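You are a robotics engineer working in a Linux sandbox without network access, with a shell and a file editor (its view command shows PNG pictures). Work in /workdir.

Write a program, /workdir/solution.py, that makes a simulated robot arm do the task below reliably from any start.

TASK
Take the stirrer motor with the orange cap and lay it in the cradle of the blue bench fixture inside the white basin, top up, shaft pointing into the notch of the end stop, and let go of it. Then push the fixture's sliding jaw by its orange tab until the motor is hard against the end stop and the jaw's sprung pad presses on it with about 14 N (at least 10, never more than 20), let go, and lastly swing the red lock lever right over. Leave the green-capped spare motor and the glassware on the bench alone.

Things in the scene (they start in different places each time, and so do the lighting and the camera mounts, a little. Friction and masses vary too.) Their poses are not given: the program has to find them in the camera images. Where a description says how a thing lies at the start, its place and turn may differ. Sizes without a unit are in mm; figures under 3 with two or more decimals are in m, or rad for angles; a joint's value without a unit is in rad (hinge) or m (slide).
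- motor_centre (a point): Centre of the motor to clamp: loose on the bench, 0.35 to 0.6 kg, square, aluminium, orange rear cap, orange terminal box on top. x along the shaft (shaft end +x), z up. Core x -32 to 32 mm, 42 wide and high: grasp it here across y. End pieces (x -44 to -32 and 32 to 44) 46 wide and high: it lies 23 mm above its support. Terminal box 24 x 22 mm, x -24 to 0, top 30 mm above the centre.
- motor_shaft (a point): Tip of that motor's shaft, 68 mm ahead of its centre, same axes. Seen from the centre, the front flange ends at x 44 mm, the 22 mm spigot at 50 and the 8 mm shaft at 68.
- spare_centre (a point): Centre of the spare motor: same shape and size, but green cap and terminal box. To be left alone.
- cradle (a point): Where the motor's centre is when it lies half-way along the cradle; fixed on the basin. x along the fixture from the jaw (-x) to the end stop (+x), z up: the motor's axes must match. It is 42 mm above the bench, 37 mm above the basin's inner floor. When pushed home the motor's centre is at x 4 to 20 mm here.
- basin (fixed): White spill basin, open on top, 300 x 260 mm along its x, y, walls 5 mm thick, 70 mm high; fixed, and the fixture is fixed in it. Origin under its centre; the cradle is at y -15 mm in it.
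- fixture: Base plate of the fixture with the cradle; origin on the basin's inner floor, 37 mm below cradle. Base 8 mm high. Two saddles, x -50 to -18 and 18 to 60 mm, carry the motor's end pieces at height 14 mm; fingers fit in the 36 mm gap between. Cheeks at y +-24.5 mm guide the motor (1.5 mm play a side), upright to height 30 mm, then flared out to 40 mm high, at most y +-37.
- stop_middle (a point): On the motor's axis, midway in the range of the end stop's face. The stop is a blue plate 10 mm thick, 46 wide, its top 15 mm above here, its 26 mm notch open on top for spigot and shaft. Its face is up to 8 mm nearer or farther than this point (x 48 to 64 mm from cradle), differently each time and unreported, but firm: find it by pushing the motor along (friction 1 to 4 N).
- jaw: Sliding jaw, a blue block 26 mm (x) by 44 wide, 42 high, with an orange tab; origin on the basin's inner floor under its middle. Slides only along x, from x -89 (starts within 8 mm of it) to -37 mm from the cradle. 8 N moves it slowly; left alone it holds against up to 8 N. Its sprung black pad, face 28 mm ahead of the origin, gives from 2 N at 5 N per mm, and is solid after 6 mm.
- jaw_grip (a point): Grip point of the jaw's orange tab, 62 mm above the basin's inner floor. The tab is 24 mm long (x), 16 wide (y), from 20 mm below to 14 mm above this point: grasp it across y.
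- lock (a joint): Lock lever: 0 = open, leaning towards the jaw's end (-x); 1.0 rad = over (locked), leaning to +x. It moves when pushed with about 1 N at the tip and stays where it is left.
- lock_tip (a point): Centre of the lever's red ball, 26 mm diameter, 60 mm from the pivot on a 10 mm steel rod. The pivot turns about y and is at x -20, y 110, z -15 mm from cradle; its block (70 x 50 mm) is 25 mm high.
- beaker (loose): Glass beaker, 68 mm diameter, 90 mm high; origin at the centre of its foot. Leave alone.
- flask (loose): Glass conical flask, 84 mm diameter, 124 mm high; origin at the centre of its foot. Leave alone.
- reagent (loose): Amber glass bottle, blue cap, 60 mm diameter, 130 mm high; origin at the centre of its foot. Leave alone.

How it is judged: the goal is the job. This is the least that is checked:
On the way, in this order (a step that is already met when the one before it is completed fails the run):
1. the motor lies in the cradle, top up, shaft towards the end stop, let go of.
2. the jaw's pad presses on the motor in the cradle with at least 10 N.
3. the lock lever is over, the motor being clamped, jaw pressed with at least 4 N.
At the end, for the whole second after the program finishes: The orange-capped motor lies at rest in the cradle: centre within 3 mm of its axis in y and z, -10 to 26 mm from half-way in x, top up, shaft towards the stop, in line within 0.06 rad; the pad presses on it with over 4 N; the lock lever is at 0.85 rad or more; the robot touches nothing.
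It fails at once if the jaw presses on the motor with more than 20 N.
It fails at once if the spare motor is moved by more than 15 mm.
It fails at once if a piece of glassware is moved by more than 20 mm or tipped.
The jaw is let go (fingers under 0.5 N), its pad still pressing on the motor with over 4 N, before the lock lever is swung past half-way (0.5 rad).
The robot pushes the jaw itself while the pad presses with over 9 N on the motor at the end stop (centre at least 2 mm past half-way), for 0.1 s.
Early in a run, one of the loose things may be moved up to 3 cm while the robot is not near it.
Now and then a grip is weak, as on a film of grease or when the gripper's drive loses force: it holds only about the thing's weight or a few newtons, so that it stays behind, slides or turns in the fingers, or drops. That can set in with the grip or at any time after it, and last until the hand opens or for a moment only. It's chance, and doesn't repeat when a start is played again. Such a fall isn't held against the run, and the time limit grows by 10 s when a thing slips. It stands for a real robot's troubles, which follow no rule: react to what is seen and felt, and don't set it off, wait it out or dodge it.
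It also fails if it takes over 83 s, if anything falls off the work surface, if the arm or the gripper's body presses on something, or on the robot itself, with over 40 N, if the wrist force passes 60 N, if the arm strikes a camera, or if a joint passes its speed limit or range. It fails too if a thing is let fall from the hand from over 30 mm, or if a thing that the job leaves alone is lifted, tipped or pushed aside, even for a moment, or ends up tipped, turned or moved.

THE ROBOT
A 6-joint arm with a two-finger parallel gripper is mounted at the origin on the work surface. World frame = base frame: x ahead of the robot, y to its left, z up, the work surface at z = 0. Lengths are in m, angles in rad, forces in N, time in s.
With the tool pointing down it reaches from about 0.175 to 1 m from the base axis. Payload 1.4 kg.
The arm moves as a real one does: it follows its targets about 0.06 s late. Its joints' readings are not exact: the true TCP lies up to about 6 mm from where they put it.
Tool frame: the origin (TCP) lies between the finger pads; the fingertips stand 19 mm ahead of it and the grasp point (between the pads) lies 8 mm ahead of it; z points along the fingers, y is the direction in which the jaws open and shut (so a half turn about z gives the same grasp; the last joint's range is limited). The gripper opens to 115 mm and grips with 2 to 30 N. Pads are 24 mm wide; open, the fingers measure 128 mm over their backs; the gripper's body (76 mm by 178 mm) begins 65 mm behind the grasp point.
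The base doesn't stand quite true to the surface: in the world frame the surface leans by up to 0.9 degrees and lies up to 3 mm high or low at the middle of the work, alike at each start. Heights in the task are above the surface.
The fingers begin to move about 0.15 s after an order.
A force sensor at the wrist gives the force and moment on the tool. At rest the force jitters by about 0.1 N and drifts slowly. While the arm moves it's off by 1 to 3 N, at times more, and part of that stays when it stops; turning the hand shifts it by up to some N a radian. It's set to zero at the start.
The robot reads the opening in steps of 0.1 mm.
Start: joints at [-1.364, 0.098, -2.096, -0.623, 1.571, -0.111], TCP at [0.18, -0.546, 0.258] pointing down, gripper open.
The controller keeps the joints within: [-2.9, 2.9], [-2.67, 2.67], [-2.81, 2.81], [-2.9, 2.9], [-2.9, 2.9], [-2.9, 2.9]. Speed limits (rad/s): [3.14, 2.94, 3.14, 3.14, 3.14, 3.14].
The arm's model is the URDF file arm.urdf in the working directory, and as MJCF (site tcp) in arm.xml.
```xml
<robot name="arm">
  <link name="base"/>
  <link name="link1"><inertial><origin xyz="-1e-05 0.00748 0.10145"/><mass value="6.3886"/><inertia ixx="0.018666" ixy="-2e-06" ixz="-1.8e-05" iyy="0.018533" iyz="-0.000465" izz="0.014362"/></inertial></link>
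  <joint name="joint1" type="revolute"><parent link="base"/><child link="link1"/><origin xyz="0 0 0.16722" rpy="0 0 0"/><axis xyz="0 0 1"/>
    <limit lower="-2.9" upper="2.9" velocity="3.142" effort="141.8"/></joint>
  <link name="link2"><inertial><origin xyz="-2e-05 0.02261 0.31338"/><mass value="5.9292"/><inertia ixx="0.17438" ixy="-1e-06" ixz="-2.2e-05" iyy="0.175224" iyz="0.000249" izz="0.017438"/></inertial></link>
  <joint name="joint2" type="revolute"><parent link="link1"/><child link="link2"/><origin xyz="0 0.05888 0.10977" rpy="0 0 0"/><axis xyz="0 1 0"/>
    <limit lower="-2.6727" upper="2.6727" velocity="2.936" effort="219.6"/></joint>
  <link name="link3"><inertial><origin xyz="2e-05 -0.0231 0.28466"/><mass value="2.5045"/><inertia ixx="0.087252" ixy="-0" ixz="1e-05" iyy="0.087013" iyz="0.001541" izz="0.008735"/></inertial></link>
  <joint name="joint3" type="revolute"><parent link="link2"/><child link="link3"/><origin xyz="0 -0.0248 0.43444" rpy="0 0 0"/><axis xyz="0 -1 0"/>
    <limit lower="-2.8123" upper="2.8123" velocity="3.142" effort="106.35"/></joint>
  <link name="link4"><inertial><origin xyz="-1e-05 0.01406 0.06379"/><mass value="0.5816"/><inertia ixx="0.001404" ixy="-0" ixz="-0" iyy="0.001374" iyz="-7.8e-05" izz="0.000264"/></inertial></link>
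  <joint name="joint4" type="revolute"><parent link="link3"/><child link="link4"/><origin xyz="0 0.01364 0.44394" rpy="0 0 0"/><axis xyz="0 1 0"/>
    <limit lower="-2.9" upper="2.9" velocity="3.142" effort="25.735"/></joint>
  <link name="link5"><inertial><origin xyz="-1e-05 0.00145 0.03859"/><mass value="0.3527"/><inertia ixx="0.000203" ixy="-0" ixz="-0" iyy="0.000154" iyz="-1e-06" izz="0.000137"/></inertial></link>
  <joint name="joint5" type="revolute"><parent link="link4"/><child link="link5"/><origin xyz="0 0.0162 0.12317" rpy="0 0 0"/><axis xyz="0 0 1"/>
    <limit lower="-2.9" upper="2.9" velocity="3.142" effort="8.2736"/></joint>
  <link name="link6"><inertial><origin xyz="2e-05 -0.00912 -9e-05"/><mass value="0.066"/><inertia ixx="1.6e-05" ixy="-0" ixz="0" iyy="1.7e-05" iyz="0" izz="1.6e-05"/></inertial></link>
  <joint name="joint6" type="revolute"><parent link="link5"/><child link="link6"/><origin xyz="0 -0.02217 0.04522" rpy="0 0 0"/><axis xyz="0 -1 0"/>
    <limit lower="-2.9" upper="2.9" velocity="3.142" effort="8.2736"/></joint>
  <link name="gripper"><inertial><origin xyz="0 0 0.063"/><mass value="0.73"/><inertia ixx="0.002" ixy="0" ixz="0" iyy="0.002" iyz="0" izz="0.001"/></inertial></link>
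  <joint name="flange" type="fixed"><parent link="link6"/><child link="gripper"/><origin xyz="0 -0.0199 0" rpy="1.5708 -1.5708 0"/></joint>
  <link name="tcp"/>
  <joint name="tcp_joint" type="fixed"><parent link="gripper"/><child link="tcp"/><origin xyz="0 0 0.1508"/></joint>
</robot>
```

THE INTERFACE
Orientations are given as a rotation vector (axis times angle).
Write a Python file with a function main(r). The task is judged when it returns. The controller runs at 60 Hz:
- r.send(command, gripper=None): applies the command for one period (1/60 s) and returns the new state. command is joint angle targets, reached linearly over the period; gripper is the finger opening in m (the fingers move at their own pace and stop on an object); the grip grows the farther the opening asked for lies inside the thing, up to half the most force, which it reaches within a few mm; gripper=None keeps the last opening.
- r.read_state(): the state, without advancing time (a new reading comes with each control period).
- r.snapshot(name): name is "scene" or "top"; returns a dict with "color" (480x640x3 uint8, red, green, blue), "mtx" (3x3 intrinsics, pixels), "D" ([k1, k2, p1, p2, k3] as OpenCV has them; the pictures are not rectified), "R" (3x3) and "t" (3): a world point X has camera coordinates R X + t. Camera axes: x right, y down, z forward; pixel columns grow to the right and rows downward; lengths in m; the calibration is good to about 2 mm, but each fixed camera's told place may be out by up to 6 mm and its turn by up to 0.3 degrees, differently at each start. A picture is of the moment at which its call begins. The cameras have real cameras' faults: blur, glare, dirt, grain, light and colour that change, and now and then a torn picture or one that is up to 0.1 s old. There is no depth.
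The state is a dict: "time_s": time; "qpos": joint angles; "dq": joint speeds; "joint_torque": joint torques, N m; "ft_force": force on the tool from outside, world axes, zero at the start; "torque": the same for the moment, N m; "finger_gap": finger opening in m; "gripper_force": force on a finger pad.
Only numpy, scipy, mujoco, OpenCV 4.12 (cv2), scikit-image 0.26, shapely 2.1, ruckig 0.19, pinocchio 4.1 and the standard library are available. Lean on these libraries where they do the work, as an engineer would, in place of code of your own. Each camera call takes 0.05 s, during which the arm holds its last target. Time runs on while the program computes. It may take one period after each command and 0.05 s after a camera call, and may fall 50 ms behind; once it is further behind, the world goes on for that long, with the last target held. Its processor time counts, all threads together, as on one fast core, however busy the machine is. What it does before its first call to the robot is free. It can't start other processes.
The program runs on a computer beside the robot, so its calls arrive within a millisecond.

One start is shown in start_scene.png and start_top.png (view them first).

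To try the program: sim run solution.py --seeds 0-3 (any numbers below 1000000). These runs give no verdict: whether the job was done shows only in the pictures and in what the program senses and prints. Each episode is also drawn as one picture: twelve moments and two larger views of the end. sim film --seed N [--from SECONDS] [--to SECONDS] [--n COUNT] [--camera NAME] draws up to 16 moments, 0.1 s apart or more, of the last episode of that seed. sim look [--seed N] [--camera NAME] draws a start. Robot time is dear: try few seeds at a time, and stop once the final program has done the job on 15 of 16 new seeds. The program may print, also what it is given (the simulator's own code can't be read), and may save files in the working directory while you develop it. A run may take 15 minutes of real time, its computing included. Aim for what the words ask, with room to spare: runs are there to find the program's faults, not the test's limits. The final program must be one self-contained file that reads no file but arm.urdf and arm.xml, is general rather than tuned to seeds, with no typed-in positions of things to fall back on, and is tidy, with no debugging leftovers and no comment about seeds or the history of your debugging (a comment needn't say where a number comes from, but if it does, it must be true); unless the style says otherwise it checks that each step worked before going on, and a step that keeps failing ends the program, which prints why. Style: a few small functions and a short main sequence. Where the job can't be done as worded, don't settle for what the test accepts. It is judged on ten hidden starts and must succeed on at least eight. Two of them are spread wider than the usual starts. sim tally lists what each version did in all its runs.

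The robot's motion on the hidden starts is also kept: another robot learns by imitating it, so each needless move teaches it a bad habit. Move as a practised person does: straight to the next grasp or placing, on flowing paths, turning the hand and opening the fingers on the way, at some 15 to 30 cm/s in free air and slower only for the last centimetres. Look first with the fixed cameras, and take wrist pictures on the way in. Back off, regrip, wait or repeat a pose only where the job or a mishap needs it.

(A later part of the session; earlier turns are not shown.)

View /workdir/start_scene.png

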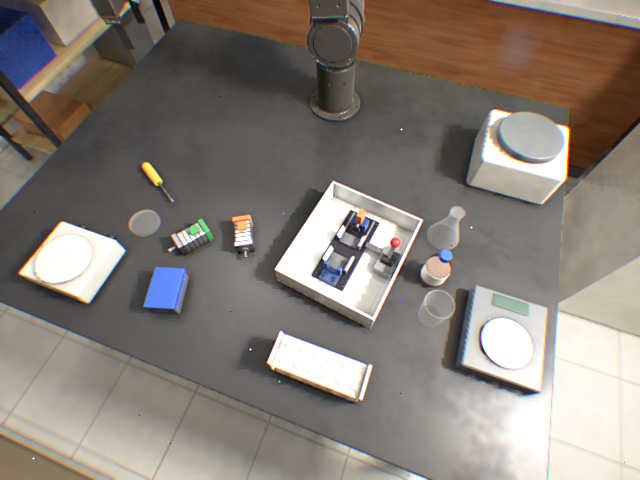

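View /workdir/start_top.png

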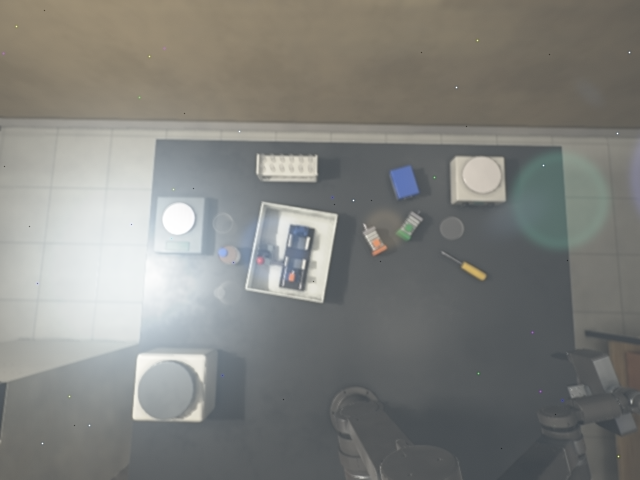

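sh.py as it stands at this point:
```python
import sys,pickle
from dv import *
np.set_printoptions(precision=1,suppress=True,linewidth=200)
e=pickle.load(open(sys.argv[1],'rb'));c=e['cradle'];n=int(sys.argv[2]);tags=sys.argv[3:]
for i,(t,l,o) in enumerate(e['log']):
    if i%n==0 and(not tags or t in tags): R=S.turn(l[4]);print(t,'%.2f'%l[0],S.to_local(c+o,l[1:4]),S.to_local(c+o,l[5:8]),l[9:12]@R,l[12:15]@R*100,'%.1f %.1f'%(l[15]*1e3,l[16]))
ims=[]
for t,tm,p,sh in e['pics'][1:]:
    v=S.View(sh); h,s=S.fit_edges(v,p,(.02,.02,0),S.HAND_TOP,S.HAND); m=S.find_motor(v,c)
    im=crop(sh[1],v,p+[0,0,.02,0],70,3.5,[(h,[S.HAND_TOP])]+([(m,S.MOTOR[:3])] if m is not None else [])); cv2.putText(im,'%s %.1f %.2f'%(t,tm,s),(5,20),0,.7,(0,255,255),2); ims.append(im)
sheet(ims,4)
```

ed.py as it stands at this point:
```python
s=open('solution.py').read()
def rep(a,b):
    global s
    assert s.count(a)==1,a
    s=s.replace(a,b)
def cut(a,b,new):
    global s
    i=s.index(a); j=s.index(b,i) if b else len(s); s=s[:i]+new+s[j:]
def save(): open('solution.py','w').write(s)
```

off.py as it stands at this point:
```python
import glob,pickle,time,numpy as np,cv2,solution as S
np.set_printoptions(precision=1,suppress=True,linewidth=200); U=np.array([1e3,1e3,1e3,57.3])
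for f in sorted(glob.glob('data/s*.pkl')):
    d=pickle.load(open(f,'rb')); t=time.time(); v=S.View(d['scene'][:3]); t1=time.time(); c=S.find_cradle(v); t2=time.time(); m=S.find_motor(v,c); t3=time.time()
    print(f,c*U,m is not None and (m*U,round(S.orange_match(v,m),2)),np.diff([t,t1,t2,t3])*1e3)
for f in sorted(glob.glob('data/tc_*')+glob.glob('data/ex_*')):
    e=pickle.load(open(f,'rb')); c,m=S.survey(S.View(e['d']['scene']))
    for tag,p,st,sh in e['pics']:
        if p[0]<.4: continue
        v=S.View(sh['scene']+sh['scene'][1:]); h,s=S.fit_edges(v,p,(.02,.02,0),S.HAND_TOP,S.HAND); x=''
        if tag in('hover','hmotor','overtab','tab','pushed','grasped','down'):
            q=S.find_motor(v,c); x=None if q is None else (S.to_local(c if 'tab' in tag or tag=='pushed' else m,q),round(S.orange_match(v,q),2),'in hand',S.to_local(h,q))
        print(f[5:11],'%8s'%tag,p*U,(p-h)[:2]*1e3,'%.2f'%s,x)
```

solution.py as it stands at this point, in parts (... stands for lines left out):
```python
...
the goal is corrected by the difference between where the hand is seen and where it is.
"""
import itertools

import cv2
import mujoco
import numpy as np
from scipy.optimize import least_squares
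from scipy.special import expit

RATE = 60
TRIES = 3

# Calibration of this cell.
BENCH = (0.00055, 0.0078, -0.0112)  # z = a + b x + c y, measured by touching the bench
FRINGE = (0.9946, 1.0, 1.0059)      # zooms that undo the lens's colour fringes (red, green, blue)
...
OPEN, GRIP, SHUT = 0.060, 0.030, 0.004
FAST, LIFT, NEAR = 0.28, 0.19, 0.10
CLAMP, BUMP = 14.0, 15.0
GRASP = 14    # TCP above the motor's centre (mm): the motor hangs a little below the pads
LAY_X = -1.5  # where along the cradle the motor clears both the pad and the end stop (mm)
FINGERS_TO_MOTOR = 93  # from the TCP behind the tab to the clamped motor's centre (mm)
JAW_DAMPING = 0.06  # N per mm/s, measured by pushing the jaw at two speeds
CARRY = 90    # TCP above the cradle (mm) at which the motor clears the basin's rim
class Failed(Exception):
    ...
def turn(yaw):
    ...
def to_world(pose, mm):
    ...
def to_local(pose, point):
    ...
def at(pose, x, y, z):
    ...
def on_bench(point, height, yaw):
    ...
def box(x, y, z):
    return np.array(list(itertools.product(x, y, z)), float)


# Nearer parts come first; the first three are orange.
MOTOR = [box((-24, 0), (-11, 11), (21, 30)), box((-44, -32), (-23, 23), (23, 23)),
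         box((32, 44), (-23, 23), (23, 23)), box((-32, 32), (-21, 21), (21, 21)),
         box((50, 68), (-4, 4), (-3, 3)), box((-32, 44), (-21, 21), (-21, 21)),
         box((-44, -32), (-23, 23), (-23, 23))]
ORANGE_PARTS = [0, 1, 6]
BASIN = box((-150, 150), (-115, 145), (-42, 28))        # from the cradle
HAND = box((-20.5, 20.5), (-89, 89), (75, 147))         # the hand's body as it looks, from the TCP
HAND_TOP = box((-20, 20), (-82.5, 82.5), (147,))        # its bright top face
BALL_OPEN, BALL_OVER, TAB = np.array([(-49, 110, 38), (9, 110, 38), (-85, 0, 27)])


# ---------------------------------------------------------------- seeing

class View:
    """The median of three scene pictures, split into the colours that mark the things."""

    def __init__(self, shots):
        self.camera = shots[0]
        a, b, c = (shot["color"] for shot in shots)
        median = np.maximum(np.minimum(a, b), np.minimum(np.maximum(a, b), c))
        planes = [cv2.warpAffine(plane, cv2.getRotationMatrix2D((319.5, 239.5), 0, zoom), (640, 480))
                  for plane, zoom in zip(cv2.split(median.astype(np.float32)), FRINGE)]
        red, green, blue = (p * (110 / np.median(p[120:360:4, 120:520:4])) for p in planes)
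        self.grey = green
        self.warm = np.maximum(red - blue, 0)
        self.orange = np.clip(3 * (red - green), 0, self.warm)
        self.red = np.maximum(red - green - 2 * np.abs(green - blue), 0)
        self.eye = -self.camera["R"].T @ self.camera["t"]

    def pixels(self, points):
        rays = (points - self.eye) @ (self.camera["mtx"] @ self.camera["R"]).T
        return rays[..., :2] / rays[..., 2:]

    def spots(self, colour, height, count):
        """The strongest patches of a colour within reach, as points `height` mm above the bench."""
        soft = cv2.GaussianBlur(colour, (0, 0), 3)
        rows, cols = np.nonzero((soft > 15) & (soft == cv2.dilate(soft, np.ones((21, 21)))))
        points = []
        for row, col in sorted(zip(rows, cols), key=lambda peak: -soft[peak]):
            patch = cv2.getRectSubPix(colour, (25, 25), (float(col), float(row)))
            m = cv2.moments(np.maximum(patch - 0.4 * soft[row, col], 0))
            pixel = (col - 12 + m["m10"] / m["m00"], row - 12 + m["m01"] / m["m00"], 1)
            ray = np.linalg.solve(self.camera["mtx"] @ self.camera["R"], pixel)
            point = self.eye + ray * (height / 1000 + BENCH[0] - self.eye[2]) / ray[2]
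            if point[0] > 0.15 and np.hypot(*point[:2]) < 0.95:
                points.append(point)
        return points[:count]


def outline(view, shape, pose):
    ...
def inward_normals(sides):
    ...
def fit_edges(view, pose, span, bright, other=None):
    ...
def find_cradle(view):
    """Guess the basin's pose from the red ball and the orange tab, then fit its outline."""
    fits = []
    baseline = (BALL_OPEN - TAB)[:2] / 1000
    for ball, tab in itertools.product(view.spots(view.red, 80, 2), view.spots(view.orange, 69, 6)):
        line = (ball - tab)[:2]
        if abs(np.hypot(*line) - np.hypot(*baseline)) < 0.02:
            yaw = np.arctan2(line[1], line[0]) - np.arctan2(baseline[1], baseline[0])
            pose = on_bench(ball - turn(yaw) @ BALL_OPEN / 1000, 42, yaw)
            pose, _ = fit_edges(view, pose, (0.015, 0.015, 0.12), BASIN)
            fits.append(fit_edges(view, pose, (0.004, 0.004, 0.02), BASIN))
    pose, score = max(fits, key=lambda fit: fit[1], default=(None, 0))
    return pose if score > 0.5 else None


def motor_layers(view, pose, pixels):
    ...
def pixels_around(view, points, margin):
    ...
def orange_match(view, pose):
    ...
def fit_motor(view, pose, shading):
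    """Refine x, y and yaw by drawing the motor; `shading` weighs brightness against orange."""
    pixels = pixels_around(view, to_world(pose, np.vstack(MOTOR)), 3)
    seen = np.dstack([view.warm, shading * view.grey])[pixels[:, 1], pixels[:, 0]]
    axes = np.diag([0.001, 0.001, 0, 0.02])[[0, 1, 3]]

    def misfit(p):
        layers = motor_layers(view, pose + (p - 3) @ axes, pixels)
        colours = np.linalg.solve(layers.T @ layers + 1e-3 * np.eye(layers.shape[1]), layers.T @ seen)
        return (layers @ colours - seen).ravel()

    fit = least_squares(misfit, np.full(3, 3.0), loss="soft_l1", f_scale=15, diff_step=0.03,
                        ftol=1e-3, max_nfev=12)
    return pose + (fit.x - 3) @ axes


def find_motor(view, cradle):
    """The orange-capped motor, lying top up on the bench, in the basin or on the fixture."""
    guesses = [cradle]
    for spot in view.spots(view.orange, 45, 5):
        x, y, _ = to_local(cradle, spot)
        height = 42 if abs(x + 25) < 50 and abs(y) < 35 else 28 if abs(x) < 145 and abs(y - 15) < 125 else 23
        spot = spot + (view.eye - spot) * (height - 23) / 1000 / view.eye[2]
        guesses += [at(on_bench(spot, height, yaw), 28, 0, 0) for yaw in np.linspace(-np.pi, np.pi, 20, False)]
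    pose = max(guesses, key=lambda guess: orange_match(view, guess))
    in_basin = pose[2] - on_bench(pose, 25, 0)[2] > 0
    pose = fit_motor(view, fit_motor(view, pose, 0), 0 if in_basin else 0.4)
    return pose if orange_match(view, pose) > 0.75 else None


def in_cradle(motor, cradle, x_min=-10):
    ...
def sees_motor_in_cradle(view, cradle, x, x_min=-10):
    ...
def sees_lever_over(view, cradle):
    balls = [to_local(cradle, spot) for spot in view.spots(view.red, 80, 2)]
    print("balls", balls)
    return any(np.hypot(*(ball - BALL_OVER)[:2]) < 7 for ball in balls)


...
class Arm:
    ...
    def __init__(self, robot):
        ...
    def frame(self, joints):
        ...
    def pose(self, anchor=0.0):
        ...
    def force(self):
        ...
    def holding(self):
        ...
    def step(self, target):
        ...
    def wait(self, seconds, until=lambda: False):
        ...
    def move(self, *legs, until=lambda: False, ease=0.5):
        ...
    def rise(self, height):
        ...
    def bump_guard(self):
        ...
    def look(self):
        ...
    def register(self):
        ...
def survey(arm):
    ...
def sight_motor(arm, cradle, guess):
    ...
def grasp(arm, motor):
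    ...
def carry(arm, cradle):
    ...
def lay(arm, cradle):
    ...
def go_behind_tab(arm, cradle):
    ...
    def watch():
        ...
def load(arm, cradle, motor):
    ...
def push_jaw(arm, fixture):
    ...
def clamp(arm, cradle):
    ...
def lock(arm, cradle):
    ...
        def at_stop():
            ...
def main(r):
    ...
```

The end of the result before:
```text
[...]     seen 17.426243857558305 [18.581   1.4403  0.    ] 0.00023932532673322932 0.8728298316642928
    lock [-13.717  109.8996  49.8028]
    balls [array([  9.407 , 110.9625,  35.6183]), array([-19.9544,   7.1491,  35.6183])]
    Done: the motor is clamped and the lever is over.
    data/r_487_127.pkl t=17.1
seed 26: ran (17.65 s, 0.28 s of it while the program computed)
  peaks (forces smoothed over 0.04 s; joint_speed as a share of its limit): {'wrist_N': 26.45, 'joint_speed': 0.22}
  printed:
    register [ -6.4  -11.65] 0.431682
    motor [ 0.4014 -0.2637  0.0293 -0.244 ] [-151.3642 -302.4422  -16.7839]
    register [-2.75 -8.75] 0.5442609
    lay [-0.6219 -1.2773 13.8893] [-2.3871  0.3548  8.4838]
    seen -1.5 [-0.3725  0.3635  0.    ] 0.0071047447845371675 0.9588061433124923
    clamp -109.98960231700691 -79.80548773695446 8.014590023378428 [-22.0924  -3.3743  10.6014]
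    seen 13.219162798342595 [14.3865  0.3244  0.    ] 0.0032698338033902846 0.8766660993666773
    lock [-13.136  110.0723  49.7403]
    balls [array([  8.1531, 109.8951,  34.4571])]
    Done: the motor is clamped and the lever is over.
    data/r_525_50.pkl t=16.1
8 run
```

```bash
cd /workdir; python sh.py data/r_492_208.pkl 4 grasp carry lay | tail -75; cp z.png z2.png;  python sh.py data/r_550_199.pkl 3 lock | tail -32; python -c "
import cv2,numpy as np
cv2.imwrite('z.png',np.vstack([cv2.imread('z2.png'),cv2.imread('z.png')]))"
```

View /workdir/z.png

```text
grasp 3.68 [  71.5 -340.3   18.8] [  72.2 -341.1   25.7] [ 0.2 -0.9 -0.3] [ 0.3 -1.3  4.9] 60.0 0.0
grasp 3.75 [  71.5 -340.3   11.5] [  71.2 -340.7   15.2] [ 0.4 -1.6 -0.7] [-0.6 -1.8  5.2] 60.0 0.0
grasp 3.82 [  71.5 -340.3    6.3] [  70.5 -340.4    7.3] [ 1.  -1.1 -0.5] [ 0.4 -0.8  4.5] 60.0 0.0
grasp 3.88 [  71.5 -340.3    2.6] [  70.5 -340.4    2.8] [ 1.  -1.5 -0.4] [-0.2 -0.9  4.8] 60.0 0.0
grasp 3.95 [  71.5 -340.3    0.3] [  71.  -340.6    0.7] [ 0.8 -1.4 -0.1] [ 0.5 -2.3  5.5] 60.0 0.0
grasp 4.02 [  71.5 -340.3   -0.7] [  71.6 -340.8   -0.2] [ 0.8 -1.7 -0.2] [-0.1 -1.8  4.9] 60.0 0.0
grasp 4.08 [  71.5 -340.3   -0.9] [  71.9 -340.8   -0.3] [ 0.9 -1.7 -0.3] [-0.6 -2.   5.4] 60.0 0.0
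grasp 4.15 [  71.5 -340.3   -0.9] [  71.9 -340.7   -0.2] [ 0.6 -1.8  0.1] [-0.3 -1.1  4.7] 60.0 0.0
grasp 4.22 [  71.5 -340.3   -0.9] [  72.  -340.6   -0.2] [ 0.7 -2.  -0. ] [-0.2 -0.3  5.9] 60.0 0.0
grasp 4.28 [  71.5 -340.3   -0.9] [  72.  -340.5   -0.2] [ 0.8 -1.9  0.3] [-0.3 -2.3  5.2] 59.3 0.0
grasp 4.35 [  71.5 -340.3   -0.9] [  72.  -340.5   -0.2] [ 0.8 -2.   0.1] [-0.8  0.   5.6] 52.4 0.0
grasp 4.42 [  71.5 -340.3   -0.9] [  72.  -340.5   -0.2] [ 0.7 -1.7  0. ] [-1.1 -1.3  5.1] 42.7 0.2
grasp 4.48 [  71.5 -340.3   -0.9] [  72.  -340.5   -0.2] [ 0.7 -2.3 -0.3] [-13.3  -5.7   7.2] 42.1 14.9
carry 4.55 [  71.5 -340.3   -0.9] [  72.  -340.5   -0.2] [ 0.8 -2.1 -0.1] [-13.5  -5.7   8.4] 42.1 14.9
carry 4.62 [  71.5 -340.3   -0.6] [  72.  -340.5   -0.2] [ 0.4 -2.   0.1] [-11.2   4.3   5.7] 42.0 15.0
carry 4.68 [  71.5 -340.3    1.1] [  72.  -340.5   -0.2] [ 1.5 -2.3 -1. ] [-18.4 -16.7   7.3] 42.0 15.0
carry 4.75 [  71.5 -340.3    5.3] [  71.1 -340.2    0.3] [ 1.1 -2.  -5.6] [-2.  -7.9  5. ] 42.0 15.0
carry 4.82 [  71.5 -340.3   12.5] [  69.4 -339.5    2.9] [ 0.5 -1.9 -6.8] [-1.9  1.2  5.4] 42.0 15.0
carry 4.88 [  71.5 -340.3   22.4] [  68.9 -339.3   10.2] [-0.2 -1.7 -6.8] [-1.6 -1.3  5.4] 42.0 15.0
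carry 4.95 [  71.5 -340.3   34. ] [  69.2 -339.5   21.4] [ 1.4 -1.4 -5.5] [-1.8 -2.5  4.9] 42.0 15.0
carry 5.02 [  71.5 -340.3   46. ] [  69.8 -339.7   34.6] [ 1.2 -1.5 -5.2] [-2.2 -4.1  4.5] 42.0 15.0
carry 5.08 [  71.5 -340.1   58.1] [  70.2 -339.8   48. ] [ 0.9 -1.7 -5. ] [-2.5 -6.4  4.8] 42.0 15.0
carry 5.15 [  71.2 -338.9   69.3] [  70.1 -339.6   60.6] [ 0.9 -2.4 -4.7] [-5.9 -3.7  5.8] 42.0 15.0
carry 5.22 [  70.3 -334.7   78.6] [  70.  -338.2   72.2] [ 1.1 -2.4 -5.5] [-11.1  -1.1   5. ] 42.0 15.0
carry 5.28 [  68.5 -326.3   85.1] [  70.2 -334.    82.4] [ 1.1 -3.  -3.2] [-17.9  -7.4   5.9] 42.0 15.0
carry 5.35 [  65.8 -313.5   88.6] [  69.3 -325.4   89.5] [ 2.6 -2.9 -4.3] [-20.1 -11.3   6.4] 42.0 15.0
carry 5.42 [  62.3 -297.5   89.8] [  66.4 -311.7   92.3] [ 1.7 -2.6 -4. ] [-14.6 -11.2   5.2] 42.0 15.0
carry 5.48 [  58.5 -279.8   90. ] [  61.5 -294.3   91.6] [ 1.  -0.4 -5.3] [-7.  -1.4  5.4] 42.0 15.0
carry 5.55 [  54.7 -261.9   90. ] [  56.4 -275.7   90.1] [-0.2 -1.4 -5.5] [-2.8 -1.5  6.5] 42.0 15.0
carry 5.62 [  50.9 -244.    90. ] [  51.8 -257.2   89.1] [ 1.2 -1.6 -5.4] [-1.3 -0.   5.5] 42.0 15.0
carry 5.68 [  47.  -226.1   90. ] [  47.8 -239.1   88.8] [ 1.3 -0.8 -4.6] [-1.8 -2.9  5.9] 42.0 15.0
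carry 5.75 [  43.2 -208.2   90. ] [  44.2 -221.2   89. ] [ 0.7 -2.9 -4.5] [-2.2 -3.2  5.3] 42.0 15.0
carry 5.82 [  39.3 -190.3   90. ] [  40.5 -203.4   89.1] [ 1.9 -1.  -5.9] [-2.7 -3.4  5.8] 42.0 15.0
carry 5.88 [  35.5 -172.4   90. ] [  36.6 -185.5   89.2] [ 1.1 -1.3 -5.1] [-2.8 -3.6  6.1] 42.0 15.0
carry 5.95 [  31.6 -154.5   90. ] [  32.8 -167.6   89.2] [ 0.  -1.7 -4. ] [-2.  -2.8  5.7] 42.0 15.0
carry 6.02 [  27.8 -136.6   90. ] [  28.9 -149.8   89.2] [ 1.1 -1.6 -4.9] [-1.7 -3.5  6.1] 42.0 15.0
carry 6.08 [  24.  -118.7   90. ] [  25.  -131.9   89.2] [ 1.8 -2.  -5.1] [-2.3 -2.6  6.2] 42.0 15.0
carry 6.15 [  20.1 -100.7   90. ] [  21.2 -114.1   89.2] [ 0.2 -2.9 -5.7] [-1.9 -3.8  5.1] 42.0 15.0
carry 6.22 [ 16.3 -82.8  90. ] [ 17.3 -96.2  89.3] [-0.1 -3.3 -5.3] [-2.7 -2.8  5.7] 42.0 15.0
carry 6.28 [ 12.4 -64.9  90. ] [ 13.4 -78.4  89.3] [ 1.3 -2.1 -5.6] [-2.  -4.3  6.6] 42.0 15.0
carry 6.35 [  8.6 -47.2  90. ] [  9.2 -60.6  89.5] [ 0.7 -2.7 -5.4] [-1.8 -2.   5.6] 42.0 15.0
carry 6.42 [  5.1 -30.5  89.5] [  5.4 -42.9  89.8] [ 0.4 -2.2 -5.2] [ 0.8 -2.7  6.3] 42.0 15.0
carry 6.48 [  2.1 -16.8  88.1] [  2.1 -26.5  89.6] [ 0.5 -1.2 -4.3] [ 9.  -1.5  6.8] 42.0 15.0
carry 6.55 [ 0.1 -7.3 85.1] [ -0.5 -13.1  88.4] [ 1.1 -0.5 -4.8] [13.5  1.5  5.7] 42.0 15.0
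carry 6.62 [-1.  -2.1 80.7] [-1.9 -4.1 85.7] [ 1.6 -1.1 -4.2] [14.8  2.3  6.7] 42.0 15.0
carry 6.68 [-1.4 -0.3 75.3] [-2.2  0.1 81. ] [ 0.4 -0.7 -4.6] [11.9 -1.7  5.8] 42.0 15.0
carry 6.75 [-1.5 -0.  70.1] [-2.2  0.8 74.6] [ 0.8 -1.7 -4.5] [-1.6 -5.1  5.8] 42.0 15.0
carry 6.82 [-1.5  0.  66. ] [-2.2  0.5 68.3] [ 0.8 -1.8 -6. ] [-0.9 -4.   5.9] 42.0 15.0
carry 6.88 [-1.5  0.  63.5] [-2.5 -0.2 63.2] [ 1.5 -2.5 -6.1] [-3.3 -3.4  6.5] 42.0 15.0
carry 6.95 [-1.5  0.  62.3] [-2.7 -0.6 60.4] [ 0.8 -2.3 -5.4] [-2.9 -1.3  5.4] 42.0 15.0
carry 7.02 [-1.5  0.  62. ] [-2.4 -0.6 60.2] [ 0.5 -2.1 -5.1] [-2.7 -2.4  6. ] 42.0 15.0
lay 7.23 [-2.7 -3.8 61.9] [-3.  -4.6 61.9] [ 0.9 -2.2 -5. ] [-2.  -3.3  5.6] 42.0 15.0
lay 7.30 [-2.4 -2.7 60.7] [-2.8 -4.3 62.1] [ 0.9 -2.5 -5.3] [-6.6  2.1  5.7] 42.0 15.0
lay 7.37 [-2.1 -2.  58.2] [-1.8 -3.2 61.9] [ 0.8 -2.3 -4.8] [-2.6 -2.3  5. ] 42.0 15.0
lay 7.43 [-1.9 -1.4 54.4] [-0.9 -2.1 59.9] [ 0.8 -1.4 -4.1] [-0.3 -4.6  5.6] 42.0 15.0
lay 7.50 [-1.8 -1.  50.4] [-0.7 -1.4 55.6] [ 1.  -2.1 -4.6] [-0.7 -5.9  5.3] 42.0 15.0
lay 7.57 [-1.7 -0.7 46.6] [-1.3 -1.1 49.9] [ 0.5 -2.9 -4.5] [-2.3 -1.4  5.9] 42.0 15.0
lay 7.63 [-1.7 -0.5 43. ] [-1.9 -0.9 44.8] [ 0.5 -1.7 -4.8] [-2.3 -1.4  5.3] 42.0 15.0
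lay 7.70 [-1.6 -0.4 39.7] [-2.1 -0.8 40.9] [ 0.9 -2.2 -4.9] [-1.8 -2.3  5.5] 42.0 15.0
lay 7.77 [-1.6 -0.3 36.6] [-2.1 -0.6 37.7] [ 0.9 -1.7 -5.5] [-2.  -3.4  4.7] 42.0 15.0
lay 7.83 [-1.6 -0.2 33.9] [-2.  -0.4 35.1] [ 0.5 -1.8 -5.2] [-2.8 -2.8  6. ] 42.0 15.0
lay 7.90 [-1.5 -0.1 31.4] [-1.8 -0.3 32.7] [ 0.9 -2.2 -4.9] [-1.8 -3.4  5.9] 42.0 15.0
lay 7.97 [-1.5 -0.1 29.2] [-1.6 -0.2 30.6] [ 0.8 -2.1 -4.7] [-1.8 -2.2  5.7] 42.0 15.0
lay 8.03 [-1.5 -0.1 27.2] [-1.5 -0.1 28.6] [ 1.2 -2.5 -4.3] [-7.5 -2.9  4.4] 42.0 15.0
lay 8.10 [-1.5 -0.  25.5] [-1.5 -0.1 26.7] [ 1.2 -2.5 -4.9] [-13.   -3.6   3.2] 42.0 15.0
lay 8.17 [-1.5 -0.  23.8] [-1.5 -0.1 25.1] [ 0.6 -2.5 -5. ] [-16.2  -2.7   3.2] 42.0 15.0
lay 8.23 [-1.5 -0.  22.3] [-1.3 -0.  23.6] [-1.2 -2.1  1.5] [-11.3  37.1   7.5] 42.0 15.0
lay 8.30 [-1.5 -0.  21.9] [-0.4  0.3 23.1] [-1.5 -2.2  4.7] [-18.9  34.1   2.9] 42.0 15.0
lay 8.37 [-1.5 -0.  21.8] [-0.   0.4 23. ] [-1.  -2.9  4.2] [-31.3  31.4   1.6] 42.0 15.0
lay 8.43 [-1.5 -0.  21.5] [-0.   0.4 23. ] [-0.6 -2.5  3.5] [-30.4  20.4   0.6] 42.0 15.0
lay 8.50 [-1.5 -0.  21.2] [-0.   0.4 23. ] [-0.6 -2.7  5.6] [-33.1  24.1   1.7] 42.0 15.0
lay 8.57 [-1.5 -0.  21.2] [ 0.   0.4 22.8] [ 0.2 -2.6  5.7] [-30.1   9.    0.9] 42.0 15.0
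lay 8.63 [-1.5 -0.  21.2] [ 0.   0.4 22.8] [ 0.3 -2.7  5.7] [-31.3   8.9   1.6] 42.0 15.0
lay 8.70 [-1.5 -0.  21.2] [-0.2  0.4 22.6] [ 0.9 -1.8  0.2] [-0.1 -2.1  5.8] 45.5 0.0
lay 8.77 [-1.5 -0.  21.2] [-0.5  0.3 22.2] [ 1.3 -2.   0.3] [-1.2 -2.7  6.1] 54.2 0.0
lock 15.17 [-62.3 110.   50. ] [-68.4 111.8  50.1] [-6.3  0.7  3.4] [ 1.2 67.5 -1. ] 4.0 1.9
lock 15.22 [-57.4 110.   50. ] [-63.3 110.9  49.9] [-4.5  0.5  2.6] [-1.4 47.3 -0.3] 4.0 1.4
lock 15.27 [-52.6 110.   50. ] [-58.1 110.2  49.9] [-3.8  0.3  1.4] [-4.4 36.7  0.1] 4.0 1.2
lock 15.32 [-47.7 110.   50. ] [-52.8 109.9  49.9] [-3.3  0.8  1.8] [-5.  29.1  0. ] 4.0 1.0
lock 15.37 [-42.8 110.   50. ] [-47.4 109.7  50. ] [-3.   0.   1.2] [-6.2 24.9  1.2] 4.0 0.9
lock 15.42 [-37.9 110.   50. ] [-42.3 109.7  50.1] [-1.9 -0.9  1.1] [-6.6 21.5 -0.3] 4.0 0.8
lock 15.47 [-33.3 110.   50. ] [-37.3 109.7  50.1] [-2.3 -0.2  1.3] [-6.  18.6  0. ] 4.0 0.7
lock 15.52 [-29.2 110.   50. ] [-32.6 109.7  50. ] [-2.1 -0.2  1. ] [-8.9 15.1  0.6] 4.0 0.6
lock 15.57 [-25.9 110.   50. ] [-28.4 109.7  50. ] [-1.9 -0.3  0.4] [-10.5  13.2   0.5] 4.0 0.6
lock 15.62 [-23.6 110.   50. ] [-25.1 109.6  49.7] [-1.7  0.1 -0.4] [-6.5 13.8  1. ] 4.0 0.6
lock 15.67 [-22. 110.  50.] [-22.9 109.6  49.5] [-1.6  0.6 -0.7] [ 0.8 15.4  0.3] 4.0 0.6
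lock 15.72 [-20.9 110.   50. ] [-21.6 109.6  49.3] [-1.5  0.7 -0.4] [ 3.1 16.9  0.7] 4.0 0.5
lock 15.77 [-19.9 110.   50. ] [-20.9 109.6  49.2] [-2.   0.6 -0.5] [ 2.6 17.7  0.3] 4.0 0.5
lock 15.82 [-18.9 110.   50. ] [-20.4 109.5  49.2] [-2.5  0.4 -1. ] [-0.2 19.8  0.4] 4.0 0.6
lock 15.87 [-18. 110.  50.] [-19.7 109.5  49.4] [-2.6  0.2 -0.9] [-6.2 20.8  0.9] 4.0 0.7
lock 15.92 [-17. 110.  50.] [-18.8 109.6  49.5] [-2.7  0.  -1.4] [-9.7 21.7  0.2] 4.0 0.7
lock 15.97 [-16. 110.  50.] [-17.7 109.7  49.7] [-2.6  0.1 -1.5] [-11.4  23.   -0.1] 4.0 0.7
lock 16.02 [-15. 110.  50.] [-16.5 109.8  49.8] [-2.5 -0.1 -1.6] [-11.1  24.5  -0.4] 4.0 0.8
lock 16.07 [-14.1 110.   50. ] [-15.7 109.9  49.7] [-8.9 -2.1  2.6] [-45.  128.7  -3.2] 4.0 3.8
lock 16.12 [-14.3 110.   50. ] [-15.4 110.   49.5] [-16.1  -5.3  11.9] [-105.8  263.2   -9.4] 4.0 8.1
lock 16.17 [-15.2 110.   50.3] [-15.4 110.1  49.5] [-16.2  -5.2  12.1] [-108.3  263.5   -8.1] 4.0 8.0
lock 16.22 [-17.5 110.   50.9] [-15.7 110.   49.6] [-8.6 -2.2  6.3] [-55.1 131.8  -4.7] 4.0 4.1
lock 16.27 [-20.8 110.   52.4] [-16.4 109.8  50.2] [-0.3  0.5 -0.7] [-1.  -7.8  0.8] 4.0 0.0
lock 16.32 [-24.6 110.   55.6] [-18.9 109.8  51.3] [ 0.   0.2 -1. ] [-0.5 -6.8  1.2] 4.0 0.0
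lock 16.37 [-27.9 110.   61.2] [-23.  109.5  53.6] [ 0.2  0.7 -0.8] [ 0.6 -4.3  1. ] 4.0 0.0
lock 16.42 [-30.8 110.   68.5] [-27.8 108.8  57.7] [-1.7  0.2 -1.6] [-1.4 -2.5 -0.6] 4.0 0.0
lock 16.47 [-33.4 110.   76.8] [-31.7 108.5  64.5] [-1.3 -0.3 -0.8] [-1.3 -1.7  2.3] 4.0 0.0
lock 16.52 [-35.8 110.   84.5] [-34.3 108.7  73.7] [-1.6 -0.1 -0.8] [-0.3 -1.5  1.4] 4.0 0.0
lock 16.57 [-37.6 110.   90.3] [-36.  109.3  83.6] [-1.6 -0.2 -0.3] [ 0.5 -2.7  1.6] 4.0 0.0
lock 16.62 [-38.6 110.   93.7] [-36.9 110.   92.4] [-1.2  0.1  1. ] [ 0.6 -3.3  1.3] 4.0 0.0
lock 16.67 [-39.  110.   94.8] [-37.4 110.6  98.2] [-0.8  0.6  1.2] [ 0.  -2.2  0.8] 4.0 0.0
lock 16.72 [-39.1 110.   95. ] [-37.5 110.9 100.4] [-1.3  0.3  1.3] [ 1.1 -2.1  1.1] 4.0 0.0
```

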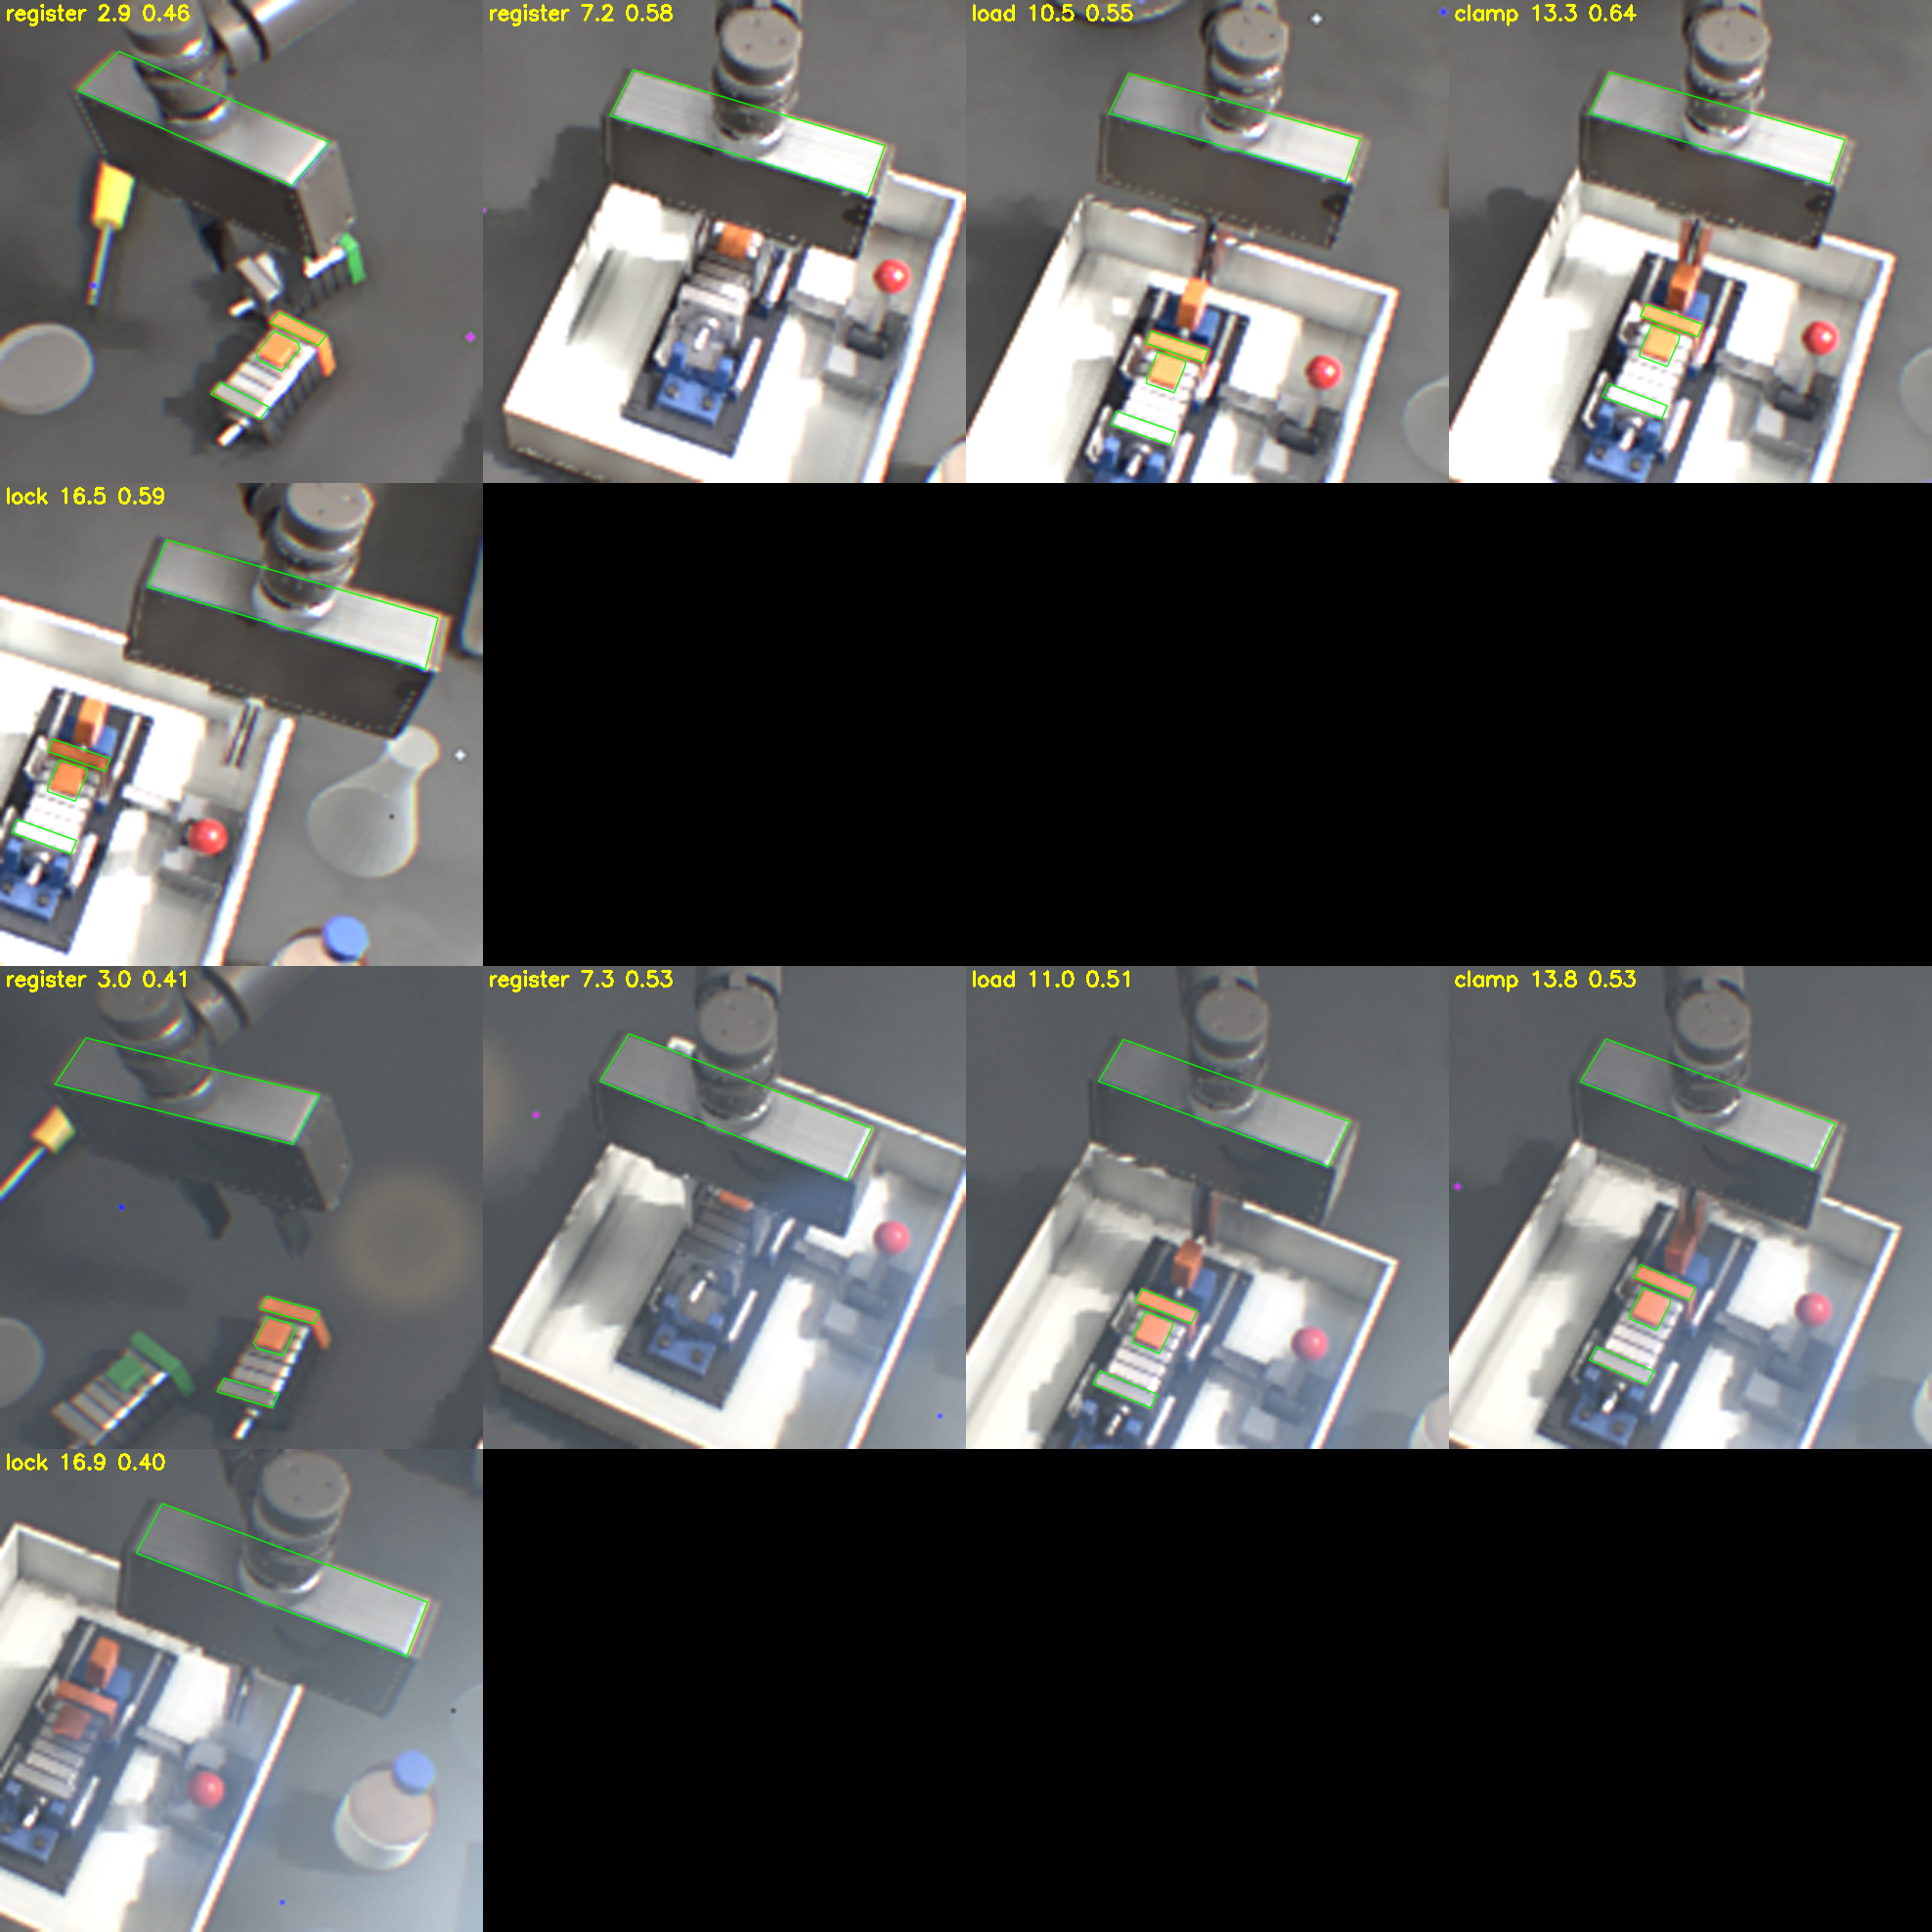

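```bash
cd /workdir; cp solution.py sol_v2.py; python - <<'E'
from ed import *
cut("        self.warm = ","        self.eye =",'''        warm = red - (green + blue) / 2
        veil = median_filter(cv2.resize(warm, (80, 60), interpolation=cv2.INTER_AREA), 9)
        self.warm = np.maximum(warm - cv2.resize(veil, (640, 480)), 0)
''')
rep("from scipy.optimize","from scipy.ndimage import median_filter\nfrom scipy.optimize")
rep("split into the colours that mark the things","as brightness and as warmth (red or orange) less any glare")
cut("    def spots(","        rows, cols",'''    def spots(self, height):
        """The strongest warm patches within reach, as points `height` mm above the bench."""
        soft = cv2.GaussianBlur(self.warm, (0, 0), 3)
''')
rep("(soft > 15)","(soft > 10)")
rep("getRectSubPix(colour,","getRectSubPix(self.warm,")
rep("points[:count]","points[:7]")
rep("itertools.product(view.spots(view.red, 80, 2), view.spots(view.orange, 69, 6))","itertools.permutations(view.spots(76), 2)")
rep("view.spots(view.orange, 45, 5)","view.spots(45)")
rep("view.spots(view.red, 80, 2)","view.spots(80)")
rep("[:2]) < 7 for","[:2]) < 9 for")
rep("shading * view.grey","shading * view.grey")
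rep("0 if in_basin else 0.4","0 if in_basin else 0.3")
save()
E
OMP_NUM_THREADS=1 python off.py | head -12; mkdir -p looks; time (for s in $(seq 100 179); do f=$(sim look --seed $s --camera scene | sed 's/picture: //'); cp $f looks/$s.png; done)
```

```text
data/s0.pkl [537.  193.7  44.6 -11.3] (array([ 590.2, -149.5,   29.7,   16.2]), np.float64(0.95)) [ 17.9  74.4 113.2]
data/s1.pkl [570.3 243.   44.3  10.4] (array([ 592.9, -284.3,   31.2,    1.1]), np.float64(0.97)) [  9.2 108.7 113. ]
data/s10.pkl [569.7 118.2  45.7  -8.3] (array([ 601.1, -247.8,   30.9,   16.6]), np.float64(0.97)) [  9.3  54.3 131.3]
data/s11.pkl [467.4 232.3  43.6 -10.7] (array([ 432.1, -159.7,   28.4,    1.9]), np.float64(0.95)) [  9.5  54.9 112. ]
data/s2.pkl [579.3 171.7  45.2  -9.4] (array([ 567.6, -269.1,   30.6,  -41.1]), np.float64(0.94)) [ 11.1  57.  109.6]
data/s3.pkl [550.8  14.2  46.7   1.9] (array([ 630.1, -155.7,   30. ,    8.5]), np.float64(0.91)) [  9.4  55.  113.3]
data/s4.pkl [585.7 194.7  45.   -9.7] (array([ 612.7, -268.3,   31.1,  -24.3]), np.float64(0.95)) [  9.4 103.7 115.6]
data/s5.pkl [515.1  18.8  46.4  -5. ] (array([ 541.2, -241.4,   30.2,  -24. ]), np.float64(0.97)) [ 10.8 110.2 109. ]
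data/s6.pkl [512.4 187.7  44.5  -2.7] (array([589.2, -88.5,  29.1,  23.3]), np.float64(0.95)) [ 10.2  56.5 116.3]
data/s7.pkl [533.8 169.9  44.8  -6.6] (array([ 652.3, -193.8,   30.8,   38.6]), np.float64(0.95)) [  9.1  57.9 123.1]
data/s8.pkl [540.2 150.1  45.1   6.3] (array([551.4, -60.2,  28.3,   2.6]), np.float64(0.85)) [ 10.4  59.6 120.1]
data/s9.pkl [603.4 128.8  45.8   6.3] (array([ 554.6, -243.4,   30.6,   38.7]), np.float64(0.94)) [ 10.1  58.9 110.3]
Traceback (most recent call last):
  File "/workdir/off.py", line 7, in <module>
    e=pickle.load(open(f,'rb')); c,m=S.survey(S.View(e['d']['scene']))
                                     ~~~~~~~~^^^^^^^^^^^^^^^^^^^^^^^^^
  File "/workdir/solution.py", line 348, in survey
    cradle = find_cradle(arm.look())
                         ^^^^^^^^
AttributeError: 'View' object has no attribute 'look'

real	4m24.274s
user	0m2.713s
sys	0m0.669s
```

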